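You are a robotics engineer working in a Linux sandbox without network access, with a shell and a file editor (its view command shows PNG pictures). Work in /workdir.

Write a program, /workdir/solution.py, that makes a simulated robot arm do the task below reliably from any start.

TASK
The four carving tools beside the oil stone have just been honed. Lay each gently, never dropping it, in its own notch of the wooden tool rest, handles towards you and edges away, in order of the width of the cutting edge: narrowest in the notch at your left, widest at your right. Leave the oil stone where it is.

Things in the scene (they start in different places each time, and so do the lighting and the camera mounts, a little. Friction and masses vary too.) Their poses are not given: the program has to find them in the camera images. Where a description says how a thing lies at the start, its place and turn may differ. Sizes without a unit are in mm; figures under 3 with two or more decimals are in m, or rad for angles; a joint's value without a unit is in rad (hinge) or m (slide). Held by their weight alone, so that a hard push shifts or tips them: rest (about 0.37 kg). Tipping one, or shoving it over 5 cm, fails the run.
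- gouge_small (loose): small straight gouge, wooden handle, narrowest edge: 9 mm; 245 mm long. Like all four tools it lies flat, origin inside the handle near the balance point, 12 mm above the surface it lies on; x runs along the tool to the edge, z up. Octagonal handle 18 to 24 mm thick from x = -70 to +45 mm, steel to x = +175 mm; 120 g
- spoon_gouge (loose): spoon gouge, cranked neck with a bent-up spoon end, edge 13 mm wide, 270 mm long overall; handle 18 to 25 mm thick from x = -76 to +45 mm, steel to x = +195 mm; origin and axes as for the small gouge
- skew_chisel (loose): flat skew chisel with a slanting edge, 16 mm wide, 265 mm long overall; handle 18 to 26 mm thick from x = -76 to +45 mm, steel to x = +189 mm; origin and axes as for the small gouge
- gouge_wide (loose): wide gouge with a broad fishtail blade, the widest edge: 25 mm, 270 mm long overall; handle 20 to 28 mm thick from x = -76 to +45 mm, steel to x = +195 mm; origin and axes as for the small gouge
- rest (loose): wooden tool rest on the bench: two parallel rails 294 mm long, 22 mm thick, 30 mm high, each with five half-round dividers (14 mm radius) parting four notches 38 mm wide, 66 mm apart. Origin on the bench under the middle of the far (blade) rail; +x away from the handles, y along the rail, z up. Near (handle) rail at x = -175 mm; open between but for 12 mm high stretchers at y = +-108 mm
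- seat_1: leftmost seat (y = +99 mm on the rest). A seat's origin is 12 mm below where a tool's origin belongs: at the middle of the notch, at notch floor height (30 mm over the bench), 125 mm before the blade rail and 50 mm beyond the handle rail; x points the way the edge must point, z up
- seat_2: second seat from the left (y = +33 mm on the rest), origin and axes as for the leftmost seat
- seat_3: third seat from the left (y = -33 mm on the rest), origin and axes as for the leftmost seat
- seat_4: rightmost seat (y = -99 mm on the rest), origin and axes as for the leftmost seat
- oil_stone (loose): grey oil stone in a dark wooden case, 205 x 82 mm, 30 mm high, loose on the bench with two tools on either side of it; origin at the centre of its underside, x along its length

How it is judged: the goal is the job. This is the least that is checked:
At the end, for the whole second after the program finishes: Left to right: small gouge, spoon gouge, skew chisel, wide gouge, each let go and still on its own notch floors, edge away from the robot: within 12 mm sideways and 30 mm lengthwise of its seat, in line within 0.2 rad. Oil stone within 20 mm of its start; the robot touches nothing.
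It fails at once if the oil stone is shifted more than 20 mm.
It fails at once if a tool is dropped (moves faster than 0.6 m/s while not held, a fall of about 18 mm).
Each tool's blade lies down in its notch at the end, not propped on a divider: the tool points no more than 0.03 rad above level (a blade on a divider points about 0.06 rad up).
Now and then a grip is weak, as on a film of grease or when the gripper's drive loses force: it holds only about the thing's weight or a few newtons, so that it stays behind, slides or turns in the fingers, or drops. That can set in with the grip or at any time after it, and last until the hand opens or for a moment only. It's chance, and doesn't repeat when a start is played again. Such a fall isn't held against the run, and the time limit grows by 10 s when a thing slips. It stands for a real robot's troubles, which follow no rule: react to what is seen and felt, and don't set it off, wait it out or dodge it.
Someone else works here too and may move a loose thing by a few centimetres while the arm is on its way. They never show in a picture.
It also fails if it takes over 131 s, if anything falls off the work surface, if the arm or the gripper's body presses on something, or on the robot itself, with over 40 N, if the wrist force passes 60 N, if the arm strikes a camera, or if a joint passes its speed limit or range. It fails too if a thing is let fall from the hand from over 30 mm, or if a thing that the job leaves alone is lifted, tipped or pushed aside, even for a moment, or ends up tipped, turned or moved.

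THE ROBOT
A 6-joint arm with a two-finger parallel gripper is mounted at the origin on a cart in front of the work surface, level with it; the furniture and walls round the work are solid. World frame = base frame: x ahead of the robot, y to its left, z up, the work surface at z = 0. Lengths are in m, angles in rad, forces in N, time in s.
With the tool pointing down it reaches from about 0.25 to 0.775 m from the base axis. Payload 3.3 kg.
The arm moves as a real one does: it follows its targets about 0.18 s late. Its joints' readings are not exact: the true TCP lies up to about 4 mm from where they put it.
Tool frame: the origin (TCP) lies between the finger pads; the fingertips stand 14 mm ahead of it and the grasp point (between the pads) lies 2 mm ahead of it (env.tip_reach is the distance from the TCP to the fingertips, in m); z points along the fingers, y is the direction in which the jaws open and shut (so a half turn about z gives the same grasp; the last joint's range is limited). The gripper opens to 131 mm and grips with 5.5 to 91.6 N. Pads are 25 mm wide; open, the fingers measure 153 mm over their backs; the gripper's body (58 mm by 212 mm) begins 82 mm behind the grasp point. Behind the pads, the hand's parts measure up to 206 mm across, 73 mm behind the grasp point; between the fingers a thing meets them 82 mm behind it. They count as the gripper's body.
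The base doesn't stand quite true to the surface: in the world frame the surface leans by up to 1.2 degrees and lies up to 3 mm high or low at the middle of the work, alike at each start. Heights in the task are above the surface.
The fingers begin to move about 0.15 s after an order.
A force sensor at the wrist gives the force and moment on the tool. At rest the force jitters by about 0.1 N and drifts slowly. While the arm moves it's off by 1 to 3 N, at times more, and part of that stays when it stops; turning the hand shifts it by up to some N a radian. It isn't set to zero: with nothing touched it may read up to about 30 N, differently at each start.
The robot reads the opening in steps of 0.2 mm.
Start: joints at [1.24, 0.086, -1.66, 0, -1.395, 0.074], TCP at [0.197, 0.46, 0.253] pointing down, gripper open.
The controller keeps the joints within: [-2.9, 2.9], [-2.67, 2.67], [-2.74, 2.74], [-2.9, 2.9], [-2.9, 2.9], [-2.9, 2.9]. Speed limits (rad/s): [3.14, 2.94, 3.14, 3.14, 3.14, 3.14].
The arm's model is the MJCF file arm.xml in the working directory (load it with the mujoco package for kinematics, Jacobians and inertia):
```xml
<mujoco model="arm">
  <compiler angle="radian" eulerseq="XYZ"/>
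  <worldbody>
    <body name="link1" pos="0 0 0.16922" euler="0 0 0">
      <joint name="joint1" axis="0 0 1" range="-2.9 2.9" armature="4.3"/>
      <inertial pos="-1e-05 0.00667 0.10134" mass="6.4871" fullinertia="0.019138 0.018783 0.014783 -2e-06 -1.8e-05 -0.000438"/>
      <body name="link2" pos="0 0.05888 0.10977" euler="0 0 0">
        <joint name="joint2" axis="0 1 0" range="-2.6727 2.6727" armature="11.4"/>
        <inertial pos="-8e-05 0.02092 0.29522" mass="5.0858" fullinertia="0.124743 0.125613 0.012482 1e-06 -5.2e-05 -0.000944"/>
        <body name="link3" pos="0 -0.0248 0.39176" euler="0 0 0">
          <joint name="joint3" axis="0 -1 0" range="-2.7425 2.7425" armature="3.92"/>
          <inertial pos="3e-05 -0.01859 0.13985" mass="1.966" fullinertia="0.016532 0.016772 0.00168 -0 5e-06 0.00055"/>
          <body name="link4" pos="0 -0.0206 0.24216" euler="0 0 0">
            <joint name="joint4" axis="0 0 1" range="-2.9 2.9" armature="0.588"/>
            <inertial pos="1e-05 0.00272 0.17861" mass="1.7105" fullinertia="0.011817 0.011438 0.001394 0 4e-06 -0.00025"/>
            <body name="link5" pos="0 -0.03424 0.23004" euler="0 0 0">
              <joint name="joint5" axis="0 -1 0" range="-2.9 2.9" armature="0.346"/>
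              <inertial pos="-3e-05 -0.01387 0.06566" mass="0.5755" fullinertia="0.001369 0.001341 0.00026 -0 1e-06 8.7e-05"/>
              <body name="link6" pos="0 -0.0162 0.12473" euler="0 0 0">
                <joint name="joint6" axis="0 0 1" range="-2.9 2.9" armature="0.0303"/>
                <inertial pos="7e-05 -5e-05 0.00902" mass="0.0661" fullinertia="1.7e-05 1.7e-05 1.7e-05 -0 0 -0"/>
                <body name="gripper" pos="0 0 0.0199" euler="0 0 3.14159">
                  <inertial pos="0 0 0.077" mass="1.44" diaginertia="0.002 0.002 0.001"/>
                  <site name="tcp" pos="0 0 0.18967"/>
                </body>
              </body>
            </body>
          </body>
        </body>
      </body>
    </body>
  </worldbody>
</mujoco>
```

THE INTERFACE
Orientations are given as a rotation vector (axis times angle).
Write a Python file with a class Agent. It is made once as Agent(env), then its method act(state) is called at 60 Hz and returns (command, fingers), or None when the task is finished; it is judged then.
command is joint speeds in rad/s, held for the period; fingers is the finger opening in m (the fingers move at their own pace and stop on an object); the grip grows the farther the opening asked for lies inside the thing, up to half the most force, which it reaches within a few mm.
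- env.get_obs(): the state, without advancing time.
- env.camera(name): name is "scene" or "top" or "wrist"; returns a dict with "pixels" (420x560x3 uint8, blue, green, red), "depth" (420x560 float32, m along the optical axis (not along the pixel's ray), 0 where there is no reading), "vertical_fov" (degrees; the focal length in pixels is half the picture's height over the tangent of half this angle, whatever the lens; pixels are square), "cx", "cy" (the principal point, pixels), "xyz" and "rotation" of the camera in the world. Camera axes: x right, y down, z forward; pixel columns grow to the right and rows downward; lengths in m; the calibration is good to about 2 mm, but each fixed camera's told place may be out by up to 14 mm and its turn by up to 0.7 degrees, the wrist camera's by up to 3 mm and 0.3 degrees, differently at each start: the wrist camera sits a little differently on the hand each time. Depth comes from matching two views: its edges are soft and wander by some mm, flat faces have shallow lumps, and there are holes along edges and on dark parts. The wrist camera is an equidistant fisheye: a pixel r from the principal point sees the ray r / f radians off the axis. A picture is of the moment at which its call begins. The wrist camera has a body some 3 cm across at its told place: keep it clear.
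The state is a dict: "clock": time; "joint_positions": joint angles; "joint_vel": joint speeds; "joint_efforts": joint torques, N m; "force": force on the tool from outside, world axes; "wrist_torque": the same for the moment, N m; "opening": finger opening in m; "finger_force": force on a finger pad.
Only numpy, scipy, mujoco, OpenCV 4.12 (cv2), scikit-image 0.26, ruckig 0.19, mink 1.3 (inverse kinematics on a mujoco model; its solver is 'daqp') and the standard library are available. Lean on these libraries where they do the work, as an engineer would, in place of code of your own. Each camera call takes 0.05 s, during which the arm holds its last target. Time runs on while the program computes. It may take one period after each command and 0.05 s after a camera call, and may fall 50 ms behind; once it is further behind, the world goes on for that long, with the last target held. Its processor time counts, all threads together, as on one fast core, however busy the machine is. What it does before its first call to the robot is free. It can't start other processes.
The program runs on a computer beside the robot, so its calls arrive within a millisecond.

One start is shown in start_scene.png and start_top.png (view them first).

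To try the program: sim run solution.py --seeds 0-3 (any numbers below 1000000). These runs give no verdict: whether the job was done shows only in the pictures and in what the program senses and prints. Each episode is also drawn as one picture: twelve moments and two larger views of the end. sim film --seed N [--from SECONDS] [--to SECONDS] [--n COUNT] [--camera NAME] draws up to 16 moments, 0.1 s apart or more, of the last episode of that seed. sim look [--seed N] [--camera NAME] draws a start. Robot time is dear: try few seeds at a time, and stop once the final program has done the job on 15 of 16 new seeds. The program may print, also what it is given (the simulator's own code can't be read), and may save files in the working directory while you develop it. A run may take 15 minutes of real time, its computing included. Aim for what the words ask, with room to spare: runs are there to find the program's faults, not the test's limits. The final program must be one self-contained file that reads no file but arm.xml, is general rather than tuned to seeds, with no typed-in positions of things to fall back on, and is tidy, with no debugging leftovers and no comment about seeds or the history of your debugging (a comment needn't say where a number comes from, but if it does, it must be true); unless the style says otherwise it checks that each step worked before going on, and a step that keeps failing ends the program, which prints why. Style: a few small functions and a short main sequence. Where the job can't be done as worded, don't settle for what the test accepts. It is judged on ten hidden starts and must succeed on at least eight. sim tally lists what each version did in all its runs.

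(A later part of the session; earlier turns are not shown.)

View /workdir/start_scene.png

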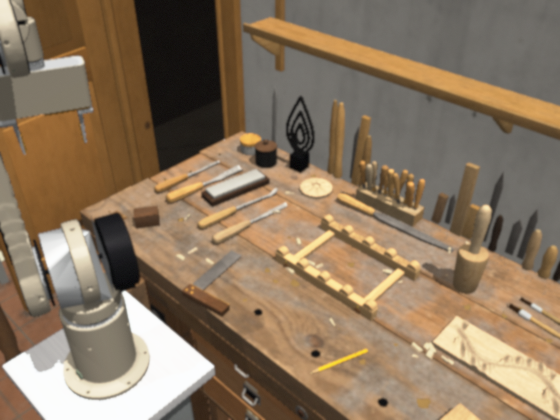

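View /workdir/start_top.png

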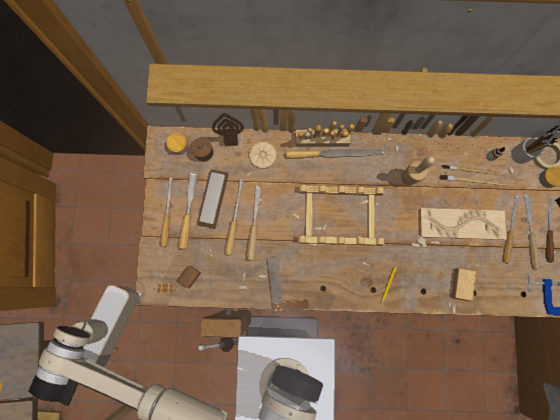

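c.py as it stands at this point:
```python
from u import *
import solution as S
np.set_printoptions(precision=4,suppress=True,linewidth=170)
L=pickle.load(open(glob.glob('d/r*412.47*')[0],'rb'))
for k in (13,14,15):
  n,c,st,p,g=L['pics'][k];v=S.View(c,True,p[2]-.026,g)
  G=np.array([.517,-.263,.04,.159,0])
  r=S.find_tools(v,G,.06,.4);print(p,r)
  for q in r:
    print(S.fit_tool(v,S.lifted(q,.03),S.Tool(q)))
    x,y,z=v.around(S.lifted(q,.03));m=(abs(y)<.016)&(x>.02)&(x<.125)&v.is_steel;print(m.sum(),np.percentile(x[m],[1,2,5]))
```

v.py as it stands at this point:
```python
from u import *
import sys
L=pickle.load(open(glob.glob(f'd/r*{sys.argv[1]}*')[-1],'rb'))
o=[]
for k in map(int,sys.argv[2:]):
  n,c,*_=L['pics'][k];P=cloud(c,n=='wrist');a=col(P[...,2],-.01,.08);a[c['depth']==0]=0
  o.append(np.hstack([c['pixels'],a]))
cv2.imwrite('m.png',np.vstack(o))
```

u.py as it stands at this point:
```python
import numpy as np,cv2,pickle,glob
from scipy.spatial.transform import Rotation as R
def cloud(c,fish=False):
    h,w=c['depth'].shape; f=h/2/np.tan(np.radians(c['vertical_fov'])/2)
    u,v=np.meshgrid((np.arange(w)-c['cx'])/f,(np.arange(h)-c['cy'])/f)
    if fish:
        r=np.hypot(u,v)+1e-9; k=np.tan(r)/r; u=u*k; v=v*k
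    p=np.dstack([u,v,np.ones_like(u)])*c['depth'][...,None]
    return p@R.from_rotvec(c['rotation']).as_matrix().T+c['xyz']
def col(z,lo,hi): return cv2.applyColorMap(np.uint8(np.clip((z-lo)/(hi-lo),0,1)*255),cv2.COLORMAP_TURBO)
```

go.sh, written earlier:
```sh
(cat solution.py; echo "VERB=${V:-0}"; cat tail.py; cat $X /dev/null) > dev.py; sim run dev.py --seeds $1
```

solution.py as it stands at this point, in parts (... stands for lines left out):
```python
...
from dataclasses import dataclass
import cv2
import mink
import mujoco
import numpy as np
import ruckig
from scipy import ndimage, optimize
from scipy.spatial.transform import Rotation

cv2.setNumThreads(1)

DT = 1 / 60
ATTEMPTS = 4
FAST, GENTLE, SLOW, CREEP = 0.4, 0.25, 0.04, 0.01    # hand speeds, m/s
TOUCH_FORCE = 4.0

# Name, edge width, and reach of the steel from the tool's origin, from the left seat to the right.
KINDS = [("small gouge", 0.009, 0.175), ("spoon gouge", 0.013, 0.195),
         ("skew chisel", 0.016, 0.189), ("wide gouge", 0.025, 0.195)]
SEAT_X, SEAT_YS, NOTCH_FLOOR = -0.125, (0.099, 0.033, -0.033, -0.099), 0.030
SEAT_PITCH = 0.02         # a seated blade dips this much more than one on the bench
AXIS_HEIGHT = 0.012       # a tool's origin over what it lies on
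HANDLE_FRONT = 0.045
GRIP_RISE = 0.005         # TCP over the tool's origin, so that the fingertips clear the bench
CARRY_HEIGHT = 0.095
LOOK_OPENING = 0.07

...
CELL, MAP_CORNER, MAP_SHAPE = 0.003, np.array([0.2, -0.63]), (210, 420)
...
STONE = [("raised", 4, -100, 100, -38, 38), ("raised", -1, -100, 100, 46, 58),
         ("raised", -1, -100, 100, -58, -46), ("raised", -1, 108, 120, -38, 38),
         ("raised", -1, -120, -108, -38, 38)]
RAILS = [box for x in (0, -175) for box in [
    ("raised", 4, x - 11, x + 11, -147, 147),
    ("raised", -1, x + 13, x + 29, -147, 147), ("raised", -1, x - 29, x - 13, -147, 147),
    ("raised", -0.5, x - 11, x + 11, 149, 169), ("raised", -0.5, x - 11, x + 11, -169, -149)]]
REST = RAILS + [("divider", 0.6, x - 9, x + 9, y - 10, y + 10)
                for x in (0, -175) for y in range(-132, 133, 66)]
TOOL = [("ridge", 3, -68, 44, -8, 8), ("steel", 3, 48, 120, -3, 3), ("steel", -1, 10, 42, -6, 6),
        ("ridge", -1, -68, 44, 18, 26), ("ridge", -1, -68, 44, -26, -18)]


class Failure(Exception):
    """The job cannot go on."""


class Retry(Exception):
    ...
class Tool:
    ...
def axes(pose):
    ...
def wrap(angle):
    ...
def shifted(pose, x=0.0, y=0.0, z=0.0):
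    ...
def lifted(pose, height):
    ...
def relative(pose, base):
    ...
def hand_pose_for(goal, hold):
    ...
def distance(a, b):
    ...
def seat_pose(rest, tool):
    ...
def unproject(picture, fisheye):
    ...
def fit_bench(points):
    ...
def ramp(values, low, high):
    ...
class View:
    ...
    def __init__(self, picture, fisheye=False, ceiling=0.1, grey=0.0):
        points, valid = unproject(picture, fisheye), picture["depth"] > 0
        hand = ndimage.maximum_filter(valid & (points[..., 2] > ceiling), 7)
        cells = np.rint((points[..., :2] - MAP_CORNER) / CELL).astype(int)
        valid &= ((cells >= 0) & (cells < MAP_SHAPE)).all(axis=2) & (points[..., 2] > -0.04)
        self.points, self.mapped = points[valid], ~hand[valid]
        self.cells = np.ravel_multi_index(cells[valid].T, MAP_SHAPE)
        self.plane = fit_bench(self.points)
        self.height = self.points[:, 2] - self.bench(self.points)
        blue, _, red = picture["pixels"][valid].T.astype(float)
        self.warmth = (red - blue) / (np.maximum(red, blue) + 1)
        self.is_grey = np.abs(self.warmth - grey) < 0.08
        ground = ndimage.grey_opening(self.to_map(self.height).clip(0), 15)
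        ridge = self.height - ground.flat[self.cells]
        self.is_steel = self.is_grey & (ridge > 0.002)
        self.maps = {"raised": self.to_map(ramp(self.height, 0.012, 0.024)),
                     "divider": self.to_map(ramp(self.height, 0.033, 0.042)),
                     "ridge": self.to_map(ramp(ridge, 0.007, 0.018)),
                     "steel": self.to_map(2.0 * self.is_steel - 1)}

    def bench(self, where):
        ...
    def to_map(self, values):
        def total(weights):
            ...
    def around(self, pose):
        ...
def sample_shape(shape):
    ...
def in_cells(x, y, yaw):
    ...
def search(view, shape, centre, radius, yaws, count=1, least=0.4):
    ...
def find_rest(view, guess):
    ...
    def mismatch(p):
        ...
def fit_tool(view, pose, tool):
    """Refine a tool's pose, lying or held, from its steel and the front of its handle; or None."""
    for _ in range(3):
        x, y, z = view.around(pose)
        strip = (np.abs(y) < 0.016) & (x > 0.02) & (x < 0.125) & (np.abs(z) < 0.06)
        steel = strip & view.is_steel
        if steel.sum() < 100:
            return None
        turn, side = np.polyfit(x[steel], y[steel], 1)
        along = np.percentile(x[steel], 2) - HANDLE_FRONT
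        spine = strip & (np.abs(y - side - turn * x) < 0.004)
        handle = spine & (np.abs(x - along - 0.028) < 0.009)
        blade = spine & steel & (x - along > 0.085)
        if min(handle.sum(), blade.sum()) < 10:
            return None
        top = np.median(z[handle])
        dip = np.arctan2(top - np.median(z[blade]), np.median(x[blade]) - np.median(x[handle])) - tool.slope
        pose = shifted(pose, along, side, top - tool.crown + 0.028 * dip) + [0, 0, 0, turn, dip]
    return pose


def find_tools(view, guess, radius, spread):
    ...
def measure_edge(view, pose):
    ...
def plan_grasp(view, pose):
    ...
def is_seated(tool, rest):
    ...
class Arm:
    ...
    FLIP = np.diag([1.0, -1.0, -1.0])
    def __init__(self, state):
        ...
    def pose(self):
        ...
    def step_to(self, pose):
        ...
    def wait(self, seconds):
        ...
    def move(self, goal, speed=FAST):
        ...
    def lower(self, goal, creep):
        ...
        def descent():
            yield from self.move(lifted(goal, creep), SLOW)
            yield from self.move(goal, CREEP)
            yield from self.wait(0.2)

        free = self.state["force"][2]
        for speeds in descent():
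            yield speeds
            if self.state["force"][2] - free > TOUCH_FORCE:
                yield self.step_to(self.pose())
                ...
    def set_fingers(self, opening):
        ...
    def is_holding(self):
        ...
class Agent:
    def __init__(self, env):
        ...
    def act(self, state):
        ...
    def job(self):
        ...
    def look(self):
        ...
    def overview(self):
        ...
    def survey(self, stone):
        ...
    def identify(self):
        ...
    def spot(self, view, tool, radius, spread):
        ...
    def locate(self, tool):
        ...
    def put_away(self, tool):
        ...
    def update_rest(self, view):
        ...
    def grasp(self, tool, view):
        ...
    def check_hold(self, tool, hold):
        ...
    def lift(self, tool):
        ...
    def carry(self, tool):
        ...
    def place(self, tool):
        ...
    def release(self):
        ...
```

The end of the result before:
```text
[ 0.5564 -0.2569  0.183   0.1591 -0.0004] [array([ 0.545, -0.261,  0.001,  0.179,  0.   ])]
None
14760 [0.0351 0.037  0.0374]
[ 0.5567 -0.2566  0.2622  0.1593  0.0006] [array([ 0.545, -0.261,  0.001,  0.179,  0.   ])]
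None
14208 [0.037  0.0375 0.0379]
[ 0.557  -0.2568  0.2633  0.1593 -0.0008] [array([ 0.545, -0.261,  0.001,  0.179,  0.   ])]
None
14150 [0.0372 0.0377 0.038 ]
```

```bash
cd /workdir; cat > ed.py <<'E'
s=open('solution.py').read()
def rep(a,b):
    global s
    assert s.count(a)==1,(s.count(a),a); s=s.replace(a,b)
import sys; exec(sys.stdin.read())
open('solution.py','w').write(s)
E
python ed.py <<'E'
rep('''TOOL = [("ridge", 3, -68, 44, -8, 8), ("steel", 3, 48, 120, -3, 3), ("steel", -1, 10, 42, -6, 6),
        ("ridge", -1, -68, 44, 18, 26), ("ridge", -1, -68, 44, -26, -18)]''','''TOOL = [("wood", 2, -68, 0, -8, 8), ("wood", 2, 0, 44, -6, 6), ("steel", 3, 48, 120, -3, 3),
        ("wood", -1, -36, 44, 18, 26), ("wood", -1, -36, 44, -26, -18)]''')
rep('''"ridge": self.to_map(ramp(ridge, 0.007, 0.018)),''','''"wood": self.to_map(ramp(ridge * ~self.is_grey, 0.007, 0.018)),''')
rep('''(np.abs(y) < 0.016) & (x > 0.02) & (x < 0.125) & (np.abs(z) < 0.06)
        steel = strip & view.is_steel''','''(np.abs(y) < 0.016) & (np.abs(z) < 0.06)
        steel = strip & view.is_steel & (x > 0.02) & (x < 0.125)''')
rep('''                yield self.step_to(self.pose())''','''                yield self.step_to(lifted(self.pose(), 0.0005))''')
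rep("TOUCH_FORCE = 4.0","TOUCH_FORCE = 3.5")
E
python c.py;  V=1 bash go.sh 1
```

```text
[ 0.5564 -0.2569  0.183   0.1591 -0.0004] [array([ 0.518 , -0.264 ,  0.0008,  0.179 ,  0.    ])]
[ 0.5168 -0.262   0.0433  0.1624  0.0259]
14204 [0.0586 0.064  0.0645]
[ 0.5567 -0.2566  0.2622  0.1593  0.0006] [array([ 0.515 , -0.264 ,  0.0008,  0.179 ,  0.    ])]
[ 0.5177 -0.2612  0.0429  0.162   0.0234]
13836 [0.0663 0.0676 0.0679]
[ 0.557  -0.2568  0.2633  0.1593 -0.0008] [array([ 0.515 , -0.264 ,  0.0008,  0.179 ,  0.    ])]
[ 0.5179 -0.2608  0.0427  0.1595  0.0219]
13776 [0.0667 0.0678 0.0681]
seed 1: ran (75.05 s, 3.52 s of it while the program computed)
  peaks (forces smoothed over 0.04 s; joint_speed as a share of its limit): {'wrist_N': 14.24, 'joint_speed': 0.29}
  printed:
       3.8 p3 locate tool [0.485  0.0923 0.0085 0.0113 0.0019] moved 0.0038
       4.9 p4 locate tool [0.4913 0.1594 0.0096 0.0428 0.0174] moved 0.0063
       6.3 p5 locate tool [ 0.5056  0.3229  0.0044 -0.0574 -0.0035] moved 0.0057
       7.4 p6 locate tool [ 0.4821  0.3974  0.0072 -0.0836 -0.0109] moved 0.0077
    skew chisel: edge 15.0 mm wide, 182 mm from the origin
    wide gouge: edge 24.3 mm wide, 189 mm from the origin
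    small gouge: edge 8.2 mm wide, 171 mm from the origin
    spoon gouge: edge 12.1 mm wide, 194 mm from the origin
       8.9 p7 locate wide gouge [ 0.491   0.1592  0.0079  0.0469 -0.0069] moved 0.0004
      13.1 p9  hold [-0.0006  0.0026 -0.0055 -0.0106  0.0006]  0.024 45.7
      14.1 p10  hold [-0.0008  0.0023 -0.0055 -0.0087  0.0009]  0.024 45.7
      16.5 p11  hold [-0.0001  0.0024 -0.0056 -0.0093 -0.0006]  0.024 45.7
      16.5 p11  rest True [ 0.6248 -0.1458  0.0007  0.1563  0.    ] moved 0.0146
      17.4 p12  hold [-0.0008  0.0025 -0.0056 -0.0109  0.0009]  0.024 45.7
      17.4 p12  rest True [ 0.6249 -0.1455  0.0008  0.1596  0.    ] moved 0.0004
      20.4 p12  release: vs target [ 0.0002 -0.0005 -0.0014 -0.0005 -0.0007] hold [-0.0008  0.0025 -0.0056 -0.0109  0.0009] ff 45.7
      22.9 p13 locate wide gouge [ 0.5172 -0.2617  0.0416  0.1578  0.006 ] moved 0.0014
      22.9 p13  rest True [ 0.6235 -0.145   0.001   0.1562  0.    ] moved 0.0014
      22.9 p13  seated wide gouge True [ 0.0019  0.0003 -0.0014  0.0016 -0.014 ]
      24.8 p14 locate skew chisel [0.485  0.0928 0.009  0.0065 0.0031] moved 0.0005
      29.1 p16  hold [-0.0003  0.0025 -0.0052 -0.0058  0.0041]  0.0223 45.7
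      30.1 p17  hold [-0.0008  0.0021 -0.0052 -0.004   0.0041]  0.0223 45.7
      32.1 p18  hold [-0.001   0.0021 -0.0053 -0.0038  0.0028]  0.0223 45.7
      32.1 p18  rest True [ 0.6246 -0.1457  0.0003  0.1574  0.    ] moved 0.0013
      35.0 p18  release: vs target [ 0.0004 -0.0003 -0.0011  0.0001 -0.0007] hold [-0.001   0.0021 -0.0053 -0.0038  0.0028] ff 45.7
      37.5 p19 locate skew chisel [ 0.5072 -0.1973  0.0414  0.1644  0.0116] moved 0.0010
      37.5 p19  rest True [ 0.6233 -0.145   0.0004  0.1567  0.    ] moved 0.0015
      37.5 p19  seated skew chisel True [ 0.0022 -0.0006 -0.001   0.0077 -0.0084]
      40.0 p20 locate spoon gouge [ 0.482   0.3979  0.0051 -0.0884  0.0002] moved 0.0005
      44.6 p22  hold [-0.0004  0.0028 -0.0054 -0.008   0.0007]  0.0216 45.7
      45.6 p23  hold [-0.001   0.0027 -0.0054 -0.0086  0.0032]  0.0216 45.7
      48.5 p24  hold [-0.0012  0.0018 -0.0054 -0.      0.0014]  0.0216 45.7
      48.5 p24  rest True [ 0.6243 -0.1462 -0.0002  0.1551  0.    ] moved 0.0016
      51.8 p24  release: vs target [ 0.0004 -0.0004 -0.002  -0.0002 -0.0007] hold [-0.0012  0.0018 -0.0054 -0.      0.0014] ff 45.7
      54.2 p25 locate spoon gouge [ 0.4962 -0.1316  0.0404  0.1532  0.0235] moved 0.0013
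      54.2 p25  rest True [ 0.623  -0.1454 -0.0001  0.1574  0.    ] moved 0.0015
      54.2 p25  seated spoon gouge True [ 0.0019  0.0005 -0.0015 -0.0041  0.0035]
      56.5 p26 locate small gouge [ 0.5052  0.3227  0.0064 -0.0527  0.0013] moved 0.0005
      60.8 p28  hold [ 0.0001  0.0028 -0.0055 -0.0142 -0.0002]  0.0209 45.7
      61.8 p29  hold [-0.003   0.0028 -0.0061  0.0012  0.0093]  0.0206 45.7
      64.3 p30  hold [-0.0029  0.0023 -0.0062  0.0088  0.0064]  0.0206 45.7
      64.3 p30  rest True [ 0.6237 -0.1467 -0.0006  0.1519  0.    ] moved 0.0015
      67.7 p30  release: vs target [ 0.0004 -0.0003 -0.0021 -0.     -0.0007] hold [-0.0029  0.0023 -0.0062  0.0088  0.0064] ff 45.7
      70.1 p31 locate small gouge [ 0.4853 -0.0676  0.0401  0.1613  0.0168] moved 0.0002
      70.1 p31  rest True [ 0.6224 -0.146  -0.0005  0.1563  0.    ] moved 0.0015
      70.1 p31  seated small gouge True [ 0.0018 -0.0002 -0.0014  0.005  -0.0032]
      71.2 p32 locate spoon gouge [ 0.4954 -0.1319  0.0404  0.1543  0.021 ] moved 0.0008
      71.2 p32  rest True [ 0.6227 -0.1457 -0.0001  0.1574  0.    ] moved 0.0004
      71.2 p32  seated spoon gouge True [ 0.0015  0.0006 -0.0015 -0.0031  0.001 ]
      72.5 p33 locate skew chisel [ 0.5063 -0.1968  0.0414  0.158   0.0123] moved 0.0010
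      72.5 p33  rest True [ 0.6232 -0.1451  0.0004  0.1573  0.    ] moved 0.0008
      72.5 p33  seated skew chisel True [ 0.0015  0.0002 -0.001   0.0007 -0.0077]
      73.5 p34 locate wide gouge [ 0.517  -0.2618  0.0417  0.1572  0.0073] moved 0.0002
      73.5 p34  rest True [ 0.6237 -0.1449  0.001   0.1563  0.    ] moved 0.0005
      73.5 p34  seated wide gouge True [ 0.0015  0.0002 -0.0012  0.0008 -0.0127]
    Done: all four tools were seen in their notches.
      73.5 p35 log 1799226519.67 grey 0.18867924528301888
seed 1 drawn, picture: /workdir/pics/film_4_1.png
1 run
```

View /workdir/pics/film_4_1.png

```bash
cd /workdir; python v.py 519.67 28 29 30 34; python -c "
from u import *
np.set_printoptions(precision=4,suppress=True,linewidth=170)
L=pickle.load(open(glob.glob('d/r*519.67*')[0],'rb'));s=np.array(L['st'])
for a,b in((12,14.2),(59.8,62)): print(s[(s[:,0]>a)&(s[:,0]<b)][::8][:,[0,1,2,3,4,5,6,7,8,11]])"
```

View /workdir/m.png

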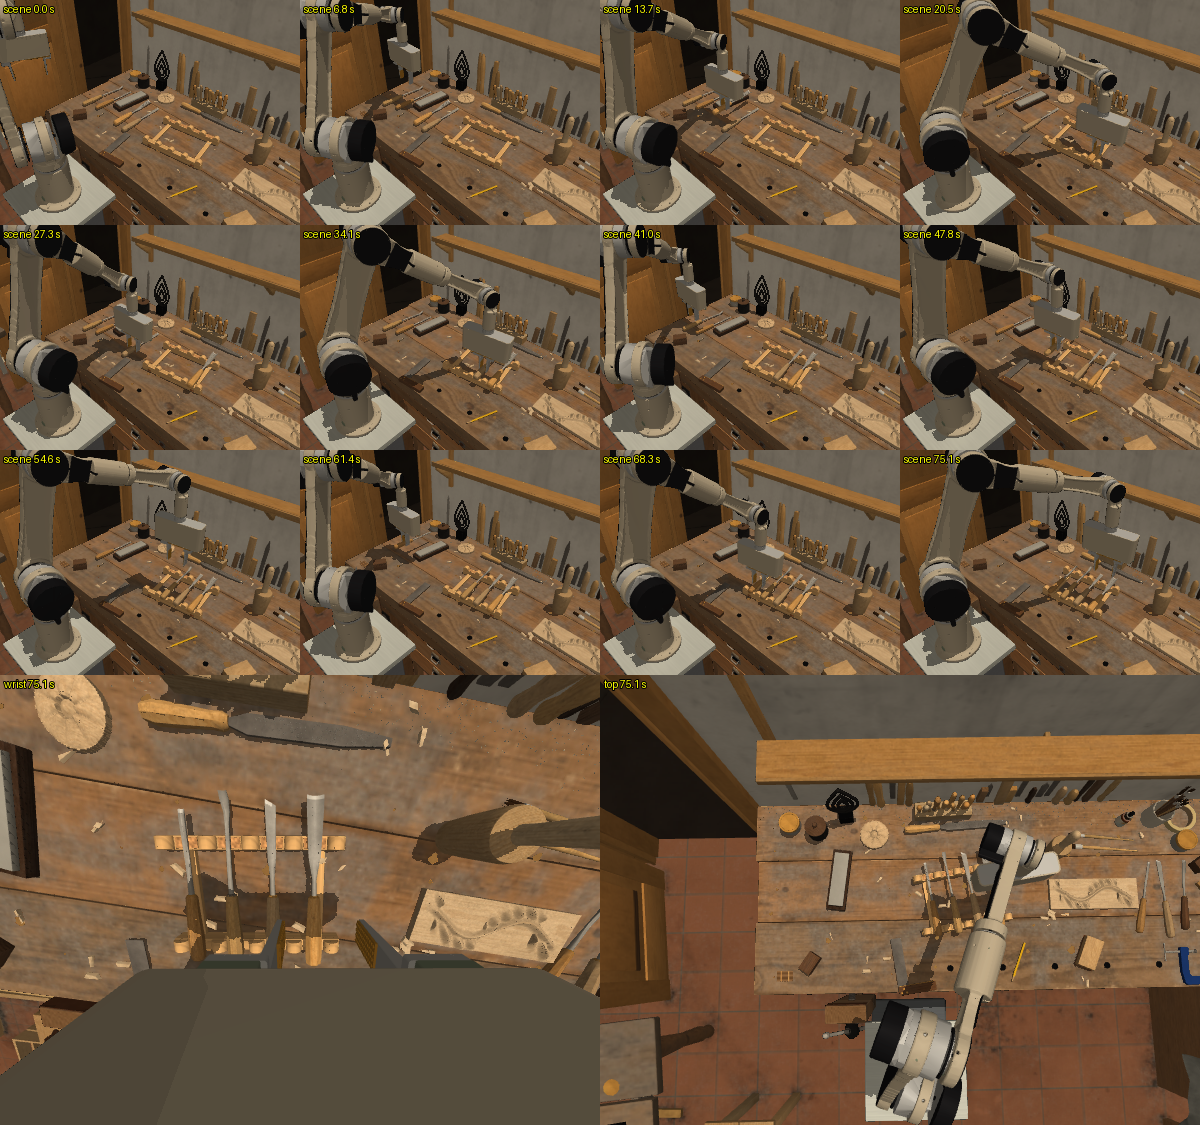

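```text
[[ 12.0167  -2.653  -17.8886  -7.9192  -0.0534   0.1539  -0.3016   0.05     0.       0.013 ]
 [ 12.15    -2.8847 -17.7668  -8.0584  -0.0468   0.1437  -0.3059   0.0473   0.       0.013 ]
 [ 12.2833  -2.6738 -17.7333  -8.6318  -0.0207   0.1184  -0.3075   0.024   45.7704   0.013 ]
 [ 12.4167  -2.832  -18.0012  -8.1219  -0.0258   0.1708  -0.2903   0.024   45.6999   0.013 ]
 [ 12.55    -2.8637 -17.8076  -8.1828  -0.0389   0.1634  -0.2868   0.024   45.7003   0.0159]
 [ 12.6833  -2.4267 -17.7582  -9.6168  -0.0261   0.1024  -0.3022   0.024   45.7026   0.0225]
 [ 12.8167  -2.7747 -17.8101  -8.9656  -0.0673   0.1644  -0.2883   0.024   45.7014   0.023 ]
 [ 12.95    -2.6782 -17.5215  -8.3917  -0.068    0.1609  -0.3027   0.024   45.7007   0.023 ]
 [ 13.1333  -2.679  -17.4938  -8.6604  -0.0515   0.1419  -0.3061   0.024   45.7012   0.023 ]
 [ 13.2667  -2.5026 -17.3358  -9.4115  -0.0485   0.1341  -0.3043   0.024   45.7014   0.0275]
 [ 13.4     -2.8531 -18.0141 -10.6415  -0.0618   0.144   -0.3097   0.024   45.7025   0.0476]
 [ 13.5333  -3.6017 -17.3963 -10.7403  -0.0606   0.161   -0.2792   0.024   45.7012   0.0751]
 [ 13.6667  -1.3833 -17.6538  -9.1705  -0.0499   0.1483  -0.291    0.024   45.7014   0.0923]
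 [ 13.8     -2.4198 -18.9199  -8.0684  -0.0386   0.1357  -0.2928   0.024   45.7018   0.095 ]
 [ 13.9333  -2.9287 -17.5458  -8.6684  -0.0546   0.1465  -0.2967   0.024   45.701    0.095 ]
 [ 14.0667  -2.9304 -17.9326  -9.0832  -0.0534   0.1617  -0.2895   0.024   45.7006   0.095 ]]
[[ 59.8167  -3.2818 -17.5151  -7.8578  -0.0432   0.1435  -0.3012   0.05     0.       0.0111]
 [ 59.95    -2.7997 -18.1773  -7.9003  -0.5029   0.1386  -0.2602   0.0284   1.7188   0.0111]
 [ 60.0833  -3.8053 -17.2015  -7.2442   0.0272   0.1958  -0.2878   0.0209  45.6896   0.0111]
 [ 60.2167  -3.6901 -17.4339  -6.9028   0.0365   0.1919  -0.2895   0.0209  45.6887   0.0124]
 [ 60.35    -3.4731 -17.15    -7.0033   0.0295   0.1978  -0.2983   0.0209  45.6879   0.0194]
 [ 60.4833  -3.6779 -19.0892  -9.618   -0.0662   0.1521  -0.2953   0.0209  45.6959   0.0211]
 [ 60.6167  -3.5085 -17.422   -8.6365  -0.0406   0.1171  -0.3014   0.0209  45.6959   0.0211]
 [ 60.75    -3.6706 -17.0878  -8.782   -0.0452   0.1474  -0.303    0.0209  45.6961   0.0211]
 [ 60.9333  -3.1463 -17.3875  -9.3106  -0.0356   0.1229  -0.2867   0.0209  45.6965   0.0232]
 [ 61.0667  -4.4555 -16.9618 -10.0429  -0.0397   0.1269  -0.282    0.0209  45.6967   0.0393]
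 [ 61.2     -5.5224 -16.2847 -11.0037  -0.0541   0.1311  -0.2964   0.0209  45.696    0.067 ]
 [ 61.3333  -2.2666 -19.4199  -9.0546  -0.0388   0.1411  -0.2911   0.0209  45.6958   0.089 ]
 [ 61.4667  -2.5812 -18.569   -7.2118  -0.0329   0.1335  -0.3121   0.0209  45.6962   0.095 ]
 [ 61.6     -3.3302 -18.013   -8.3232  -0.0329   0.1342  -0.2844   0.0209  45.6967   0.095 ]
 [ 61.7333  -3.0599 -17.5927  -8.9065  -0.0332   0.135   -0.2997   0.0206  45.7422   0.095 ]]
```

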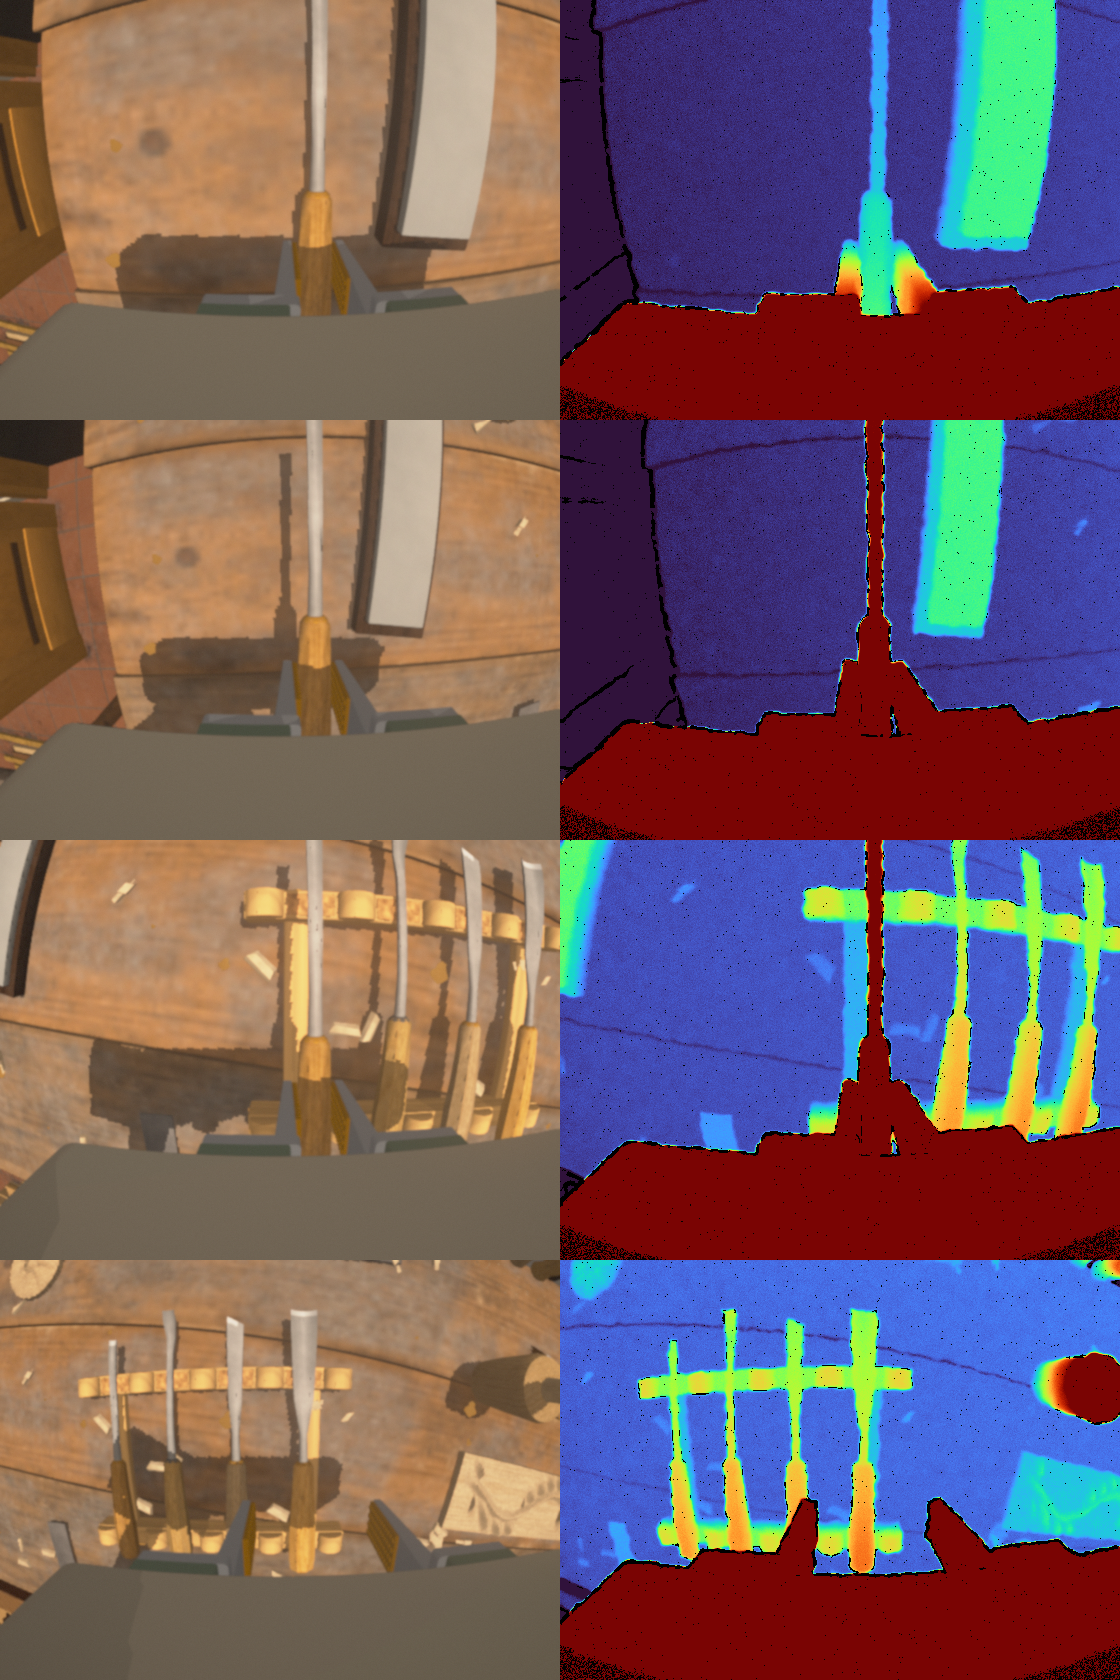

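```bash
cd /workdir; sed -i 's/^SEAT_PITCH = 0.02 /SEAT_PITCH = 0.015/' solution.py; time bash go.sh 2-7 | grep -v 'seated.*True'
```

```text
seed 2: stopped at 8.69 s: the arm or the gripper's body pressed on something with over 40 N (arm wrist2 on wall_rack_c3) (8.69 s, 0.97 s of it while the program computed)
  peaks (forces smoothed over 0.04 s; joint_speed as a share of its limit): {'wrist_N': 3.35, 'joint_speed': 0.36}
seed 3: ran (76.87 s, 3.22 s of it while the program computed)
  peaks (forces smoothed over 0.04 s; joint_speed as a share of its limit): {'wrist_N': 16.24, 'joint_speed': 0.27}; upsets: ['rest was moved 25 mm at 15.5 s']
  printed:
    wide gouge: edge 23.3 mm wide, 189 mm from the origin
    small gouge: edge 8.0 mm wide, 171 mm from the origin
    spoon gouge: edge 12.6 mm wide, 195 mm from the origin
    skew chisel: edge 15.7 mm wide, 182 mm from the origin
      17.3 p11  rest True [ 0.5616 -0.1496  0.0016 -0.1118  0.    ] moved 0.0360
      21.6 p12  release: vs target [ 0.0004 -0.0001 -0.0018 -0.0001 -0.0008] hold [-0.0007  0.001  -0.0055 -0.0064  0.0025] ff 45.7
      38.5 p18  release: vs target [ 0.0005 -0.0001 -0.0018  0.0002 -0.0007] hold [-0.0004 -0.0001 -0.0056  0.01   -0.001 ] ff 45.7
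      54.8 p24  release: vs target [ 0.0005 -0.0001 -0.0023  0.0003 -0.0008] hold [-0.0005  0.0007 -0.0054 -0.003   0.0051] ff 45.7
      69.3 p30  release: vs target [ 0.0005  0.0001 -0.0021 -0.     -0.0008] hold [-0.0001  0.0009 -0.0055 -0.0048  0.001 ] ff 45.7
    Done: all four tools were seen in their notches.
      75.3 p35 log 1799226719.06 grey 0.10900473933649289
seed 4: ran (74.15 s, 3.32 s of it while the program computed)
  peaks (forces smoothed over 0.04 s; joint_speed as a share of its limit): {'wrist_N': 13.82, 'joint_speed': 0.36}
  printed:
    wide gouge: edge 23.5 mm wide, 190 mm from the origin
    skew chisel: edge 15.5 mm wide, 183 mm from the origin
    spoon gouge: edge 12.5 mm wide, 193 mm from the origin
    small gouge: edge 8.1 mm wide, 171 mm from the origin
      17.5 p11  rest True [ 0.6082  0.2192 -0.0076 -0.1601  0.    ] moved 0.0108
      21.3 p11  release: vs target [ 0.0004  0.0003 -0.0026  0.0001 -0.0007] hold [-0.0009  0.0013 -0.0056 -0.0121  0.0026] ff 45.7
      37.6 p17  release: vs target [ 0.0004  0.0003 -0.0021  0.0001 -0.0007] hold [-0.001   0.0003 -0.0058  0.0038 -0.0022] ff 45.7
      52.7 p23  release: vs target [ 0.0003  0.0003 -0.0013 -0.     -0.0006] hold [ 0.      0.0007 -0.0068 -0.007   0.0006] ff 45.7
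      66.6 p29  release: vs target [ 0.0004  0.0002 -0.0008 -0.0001 -0.0006] hold [-0.001   0.0009 -0.0057 -0.0052  0.0002] ff 45.7
    Done: all four tools were seen in their notches.
      72.6 p34 log 1799226718.96 grey 0.11940298507462686
seed 5: stopped at 99.19 s: the program stopped with an error, or used up its computing time (99.19 s, 3.38 s of it while the program computed)
  peaks (forces smoothed over 0.04 s; joint_speed as a share of its limit): {'wrist_N': 14.8, 'joint_speed': 0.27}
  printed:
    Traceback (most recent call last):
      File "/workdir/dev.py", line 572, in act
        pickle.dump(LOG,open(f'd/r{s.id}.pkl','wb')); say('log',s.id,'grey',s.grey)
        ~~~~~~~~~~~^^^^^^^^^^^^^^^^^^^^^^^^^^^^^^^^^
    OSError: [Errno 27] File too large
    small gouge: edge 8.0 mm wide, 171 mm from the origin
    spoon gouge: edge 11.6 mm wide, 194 mm from the origin
    wide gouge: edge 24.7 mm wide, 191 mm from the origin
    skew chisel: edge 16.5 mm wide, 184 mm from the origin
      16.6 p13  release: vs target [-0.0157 -0.0078  0.0137  0.0955  0.0579] hold [-0.0402 -0.0208  0.0041  0.1977  0.1346] ff 45.8
    wide gouge: it slipped in the fingers; trying again
      20.0 p15 locate wide gouge [ 0.5047  0.4076  0.0018 -0.1796  0.0071] moved 0.0157
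      29.1 p19  rest True [ 0.6445 -0.196  -0.0018 -0.092   0.    ] moved 0.0082
      32.1 p19  release: vs target [ 0.0005 -0.0001  0.0001 -0.0002 -0.001 ] hold [-0.0299 -0.001  -0.0029  0.0044  0.0206] ff 45.7
      35.5 p21 locate wide gouge [ 0.5379 -0.2839  0.0366 -0.0976 -0.0046] moved 0.0270
      35.5 p21  seated wide gouge False [ 0.0277  0.002  -0.0028 -0.0112 -0.0196]
      44.7 p25  release: vs target [ 0.0005 -0.0002 -0.0018  0.0001 -0.0009] hold [-0.0004  0.0004 -0.005  -0.0027  0.006 ] ff 45.7
      62.2 p31  release: vs target [ 0.0005 -0.0002 -0.0018  0.0004 -0.0009] hold [-0.0005 -0.     -0.0061 -0.0014  0.0038] ff 45.7
      77.8 p37  release: vs target [ 0.0005 -0.0002 -0.0019  0.0002 -0.0008] hold [-0.0007 -0.0005 -0.006   0.0006  0.0009] ff 45.7
      92.5 p43  release: vs target [ 0.0005 -0.0001 -0.0019  0.0003 -0.0009] hold [-0.0005 -0.0001 -0.0056 -0.0032  0.0046] ff 45.7
    Done: all four tools were seen in their notches.
seed 6: ran (74.03 s, 3.07 s of it while the program computed)
  peaks (forces smoothed over 0.04 s; joint_speed as a share of its limit): {'wrist_N': 11.52, 'joint_speed': 0.36}
  printed:
    small gouge: edge 8.2 mm wide, 171 mm from the origin
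    spoon gouge: edge 12.0 mm wide, 194 mm from the origin
    wide gouge: edge 25.1 mm wide, 191 mm from the origin
    skew chisel: edge 15.5 mm wide, 184 mm from the origin
      20.9 p11  release: vs target [ 0.0004  0.0002 -0.002   0.0001 -0.0008] hold [-0.0009 -0.0004 -0.0052  0.0007  0.0031] ff 45.7
      35.9 p17  release: vs target [ 0.0003  0.0003 -0.0012 -0.     -0.0007] hold [-0.0013 -0.0002 -0.0056  0.0005 -0.0048] ff 45.7
      51.6 p23  release: vs target [ 0.0004  0.0002 -0.0003  0.0001 -0.0008] hold [-0.0007 -0.0004 -0.0055  0.0047 -0.0019] ff 45.7
      66.5 p29  release: vs target [ 0.0004  0.0001 -0.0003  0.0001 -0.0009] hold [-0.0006 -0.0001 -0.0053 -0.0004  0.0029] ff 45.7
    Done: all four tools were seen in their notches.
      72.5 p34 log 1799226745.38 grey 0.08860759493670886
seed 7: ran (74.87 s, 2.27 s of it while the program computed)
  peaks (forces smoothed over 0.04 s; joint_speed as a share of its limit): {'wrist_N': 11.48, 'joint_speed': 0.28}
  printed:
    skew chisel: edge 15.7 mm wide, 183 mm from the origin
    small gouge: edge 8.3 mm wide, 172 mm from the origin
    wide gouge: edge 24.6 mm wide, 190 mm from the origin
    spoon gouge: edge 12.1 mm wide, 194 mm from the origin
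      16.9 p11  rest True [ 0.6466 -0.2728  0.0006 -0.0998  0.    ] moved 0.0113
      20.8 p12  release: vs target [ 0.0004 -0.0001 -0.0008  0.0002 -0.0008] hold [-0.      0.0017 -0.0053 -0.0069  0.0021] ff 45.7
      36.0 p18  release: vs target [ 0.0004 -0.0003 -0.0012 -0.     -0.0008] hold [-0.0008  0.0001 -0.0055  0.0081 -0.0024] ff 45.7
      52.6 p24  release: vs target [ 0.0004 -0.0002 -0.0014  0.0001 -0.0007] hold [-0.0006  0.001  -0.0055 -0.0011 -0.0032] ff 45.7
      67.3 p30  release: vs target [ 0.0005 -0.0001 -0.0018  0.0001 -0.0009] hold [-0.0003  0.0013 -0.0052 -0.0045  0.0021] ff 45.7
    Done: all four tools were seen in their notches.
      73.3 p35 log 1799226887.24 grey 0.10828025477707007
seed 2 drawn, picture: /workdir/pics/film_10_2.png
seed 3 drawn, picture: /workdir/pics/film_10_3.png
seed 4 drawn, picture: /workdir/pics/film_10_4.png
seed 5 drawn, picture: /workdir/pics/film_10_5.png
seed 6 drawn, picture: /workdir/pics/film_10_6.png
seed 7 drawn, picture: /workdir/pics/film_10_7.png
6 run

real	5m40.327s
user	0m0.035s
sys	0m0.021s
```

View /workdir/pics/film_10_2.png

```bash
cd /workdir; ls -la d; df -h . | tail -1; sim film --seed 5 --from 11 --to 33 --n 16 --camera wrist
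```

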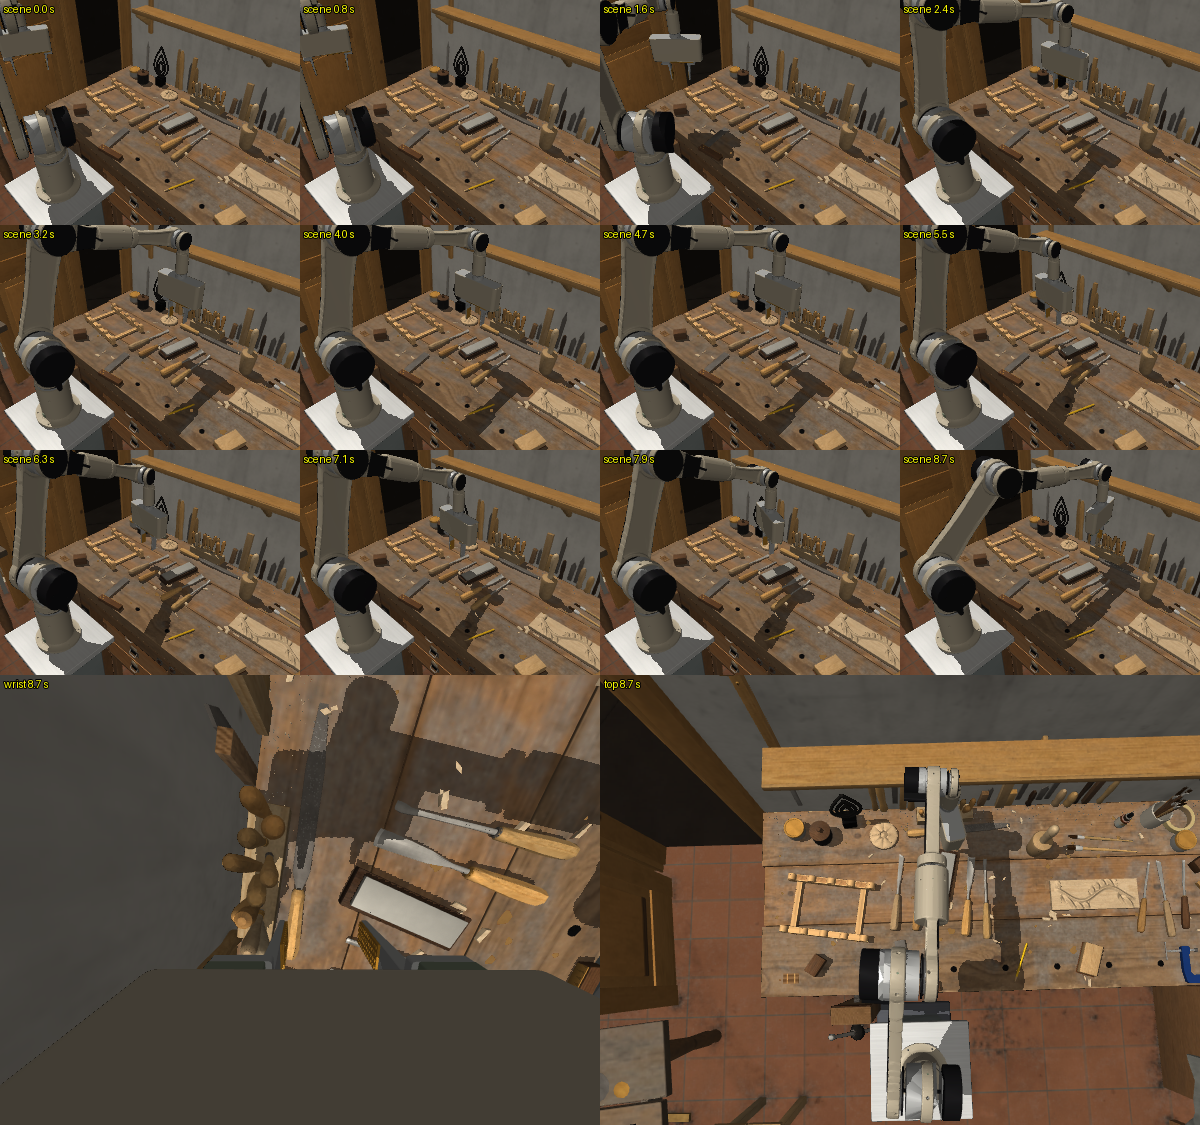

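```text
total 404408
drwxr-xr-x 2 agent agent     4096 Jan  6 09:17 .
drwxr-xr-x 4 agent agent     4096 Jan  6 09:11 ..
-rw-r--r-- 1 agent agent  4940680 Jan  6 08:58 p1799225910.pkl
-rw-r--r-- 1 agent agent 31575106 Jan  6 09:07 r1799226412.47.pkl
-rw-r--r-- 1 agent agent 60111278 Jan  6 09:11 r1799226519.67.pkl
-rw-r--r-- 1 agent agent 58456386 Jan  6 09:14 r1799226718.96.pkl
-rw-r--r-- 1 agent agent 60136424 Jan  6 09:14 r1799226719.06.pkl
-rw-r--r-- 1 agent agent 67108864 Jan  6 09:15 r1799226719.09.pkl
-rw-r--r-- 1 agent agent 58457970 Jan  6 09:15 r1799226745.38.pkl
-rw-r--r-- 1 agent agent 60123950 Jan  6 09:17 r1799226887.24.pkl
-rw-r--r-- 1 agent agent 13176495 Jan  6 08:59 w1799225995.pkl
/dev/vda        252G  2.7G   79G   4% /
picture: /workdir/pics/part_0_5.png
```

View /workdir/pics/part_0_5.png

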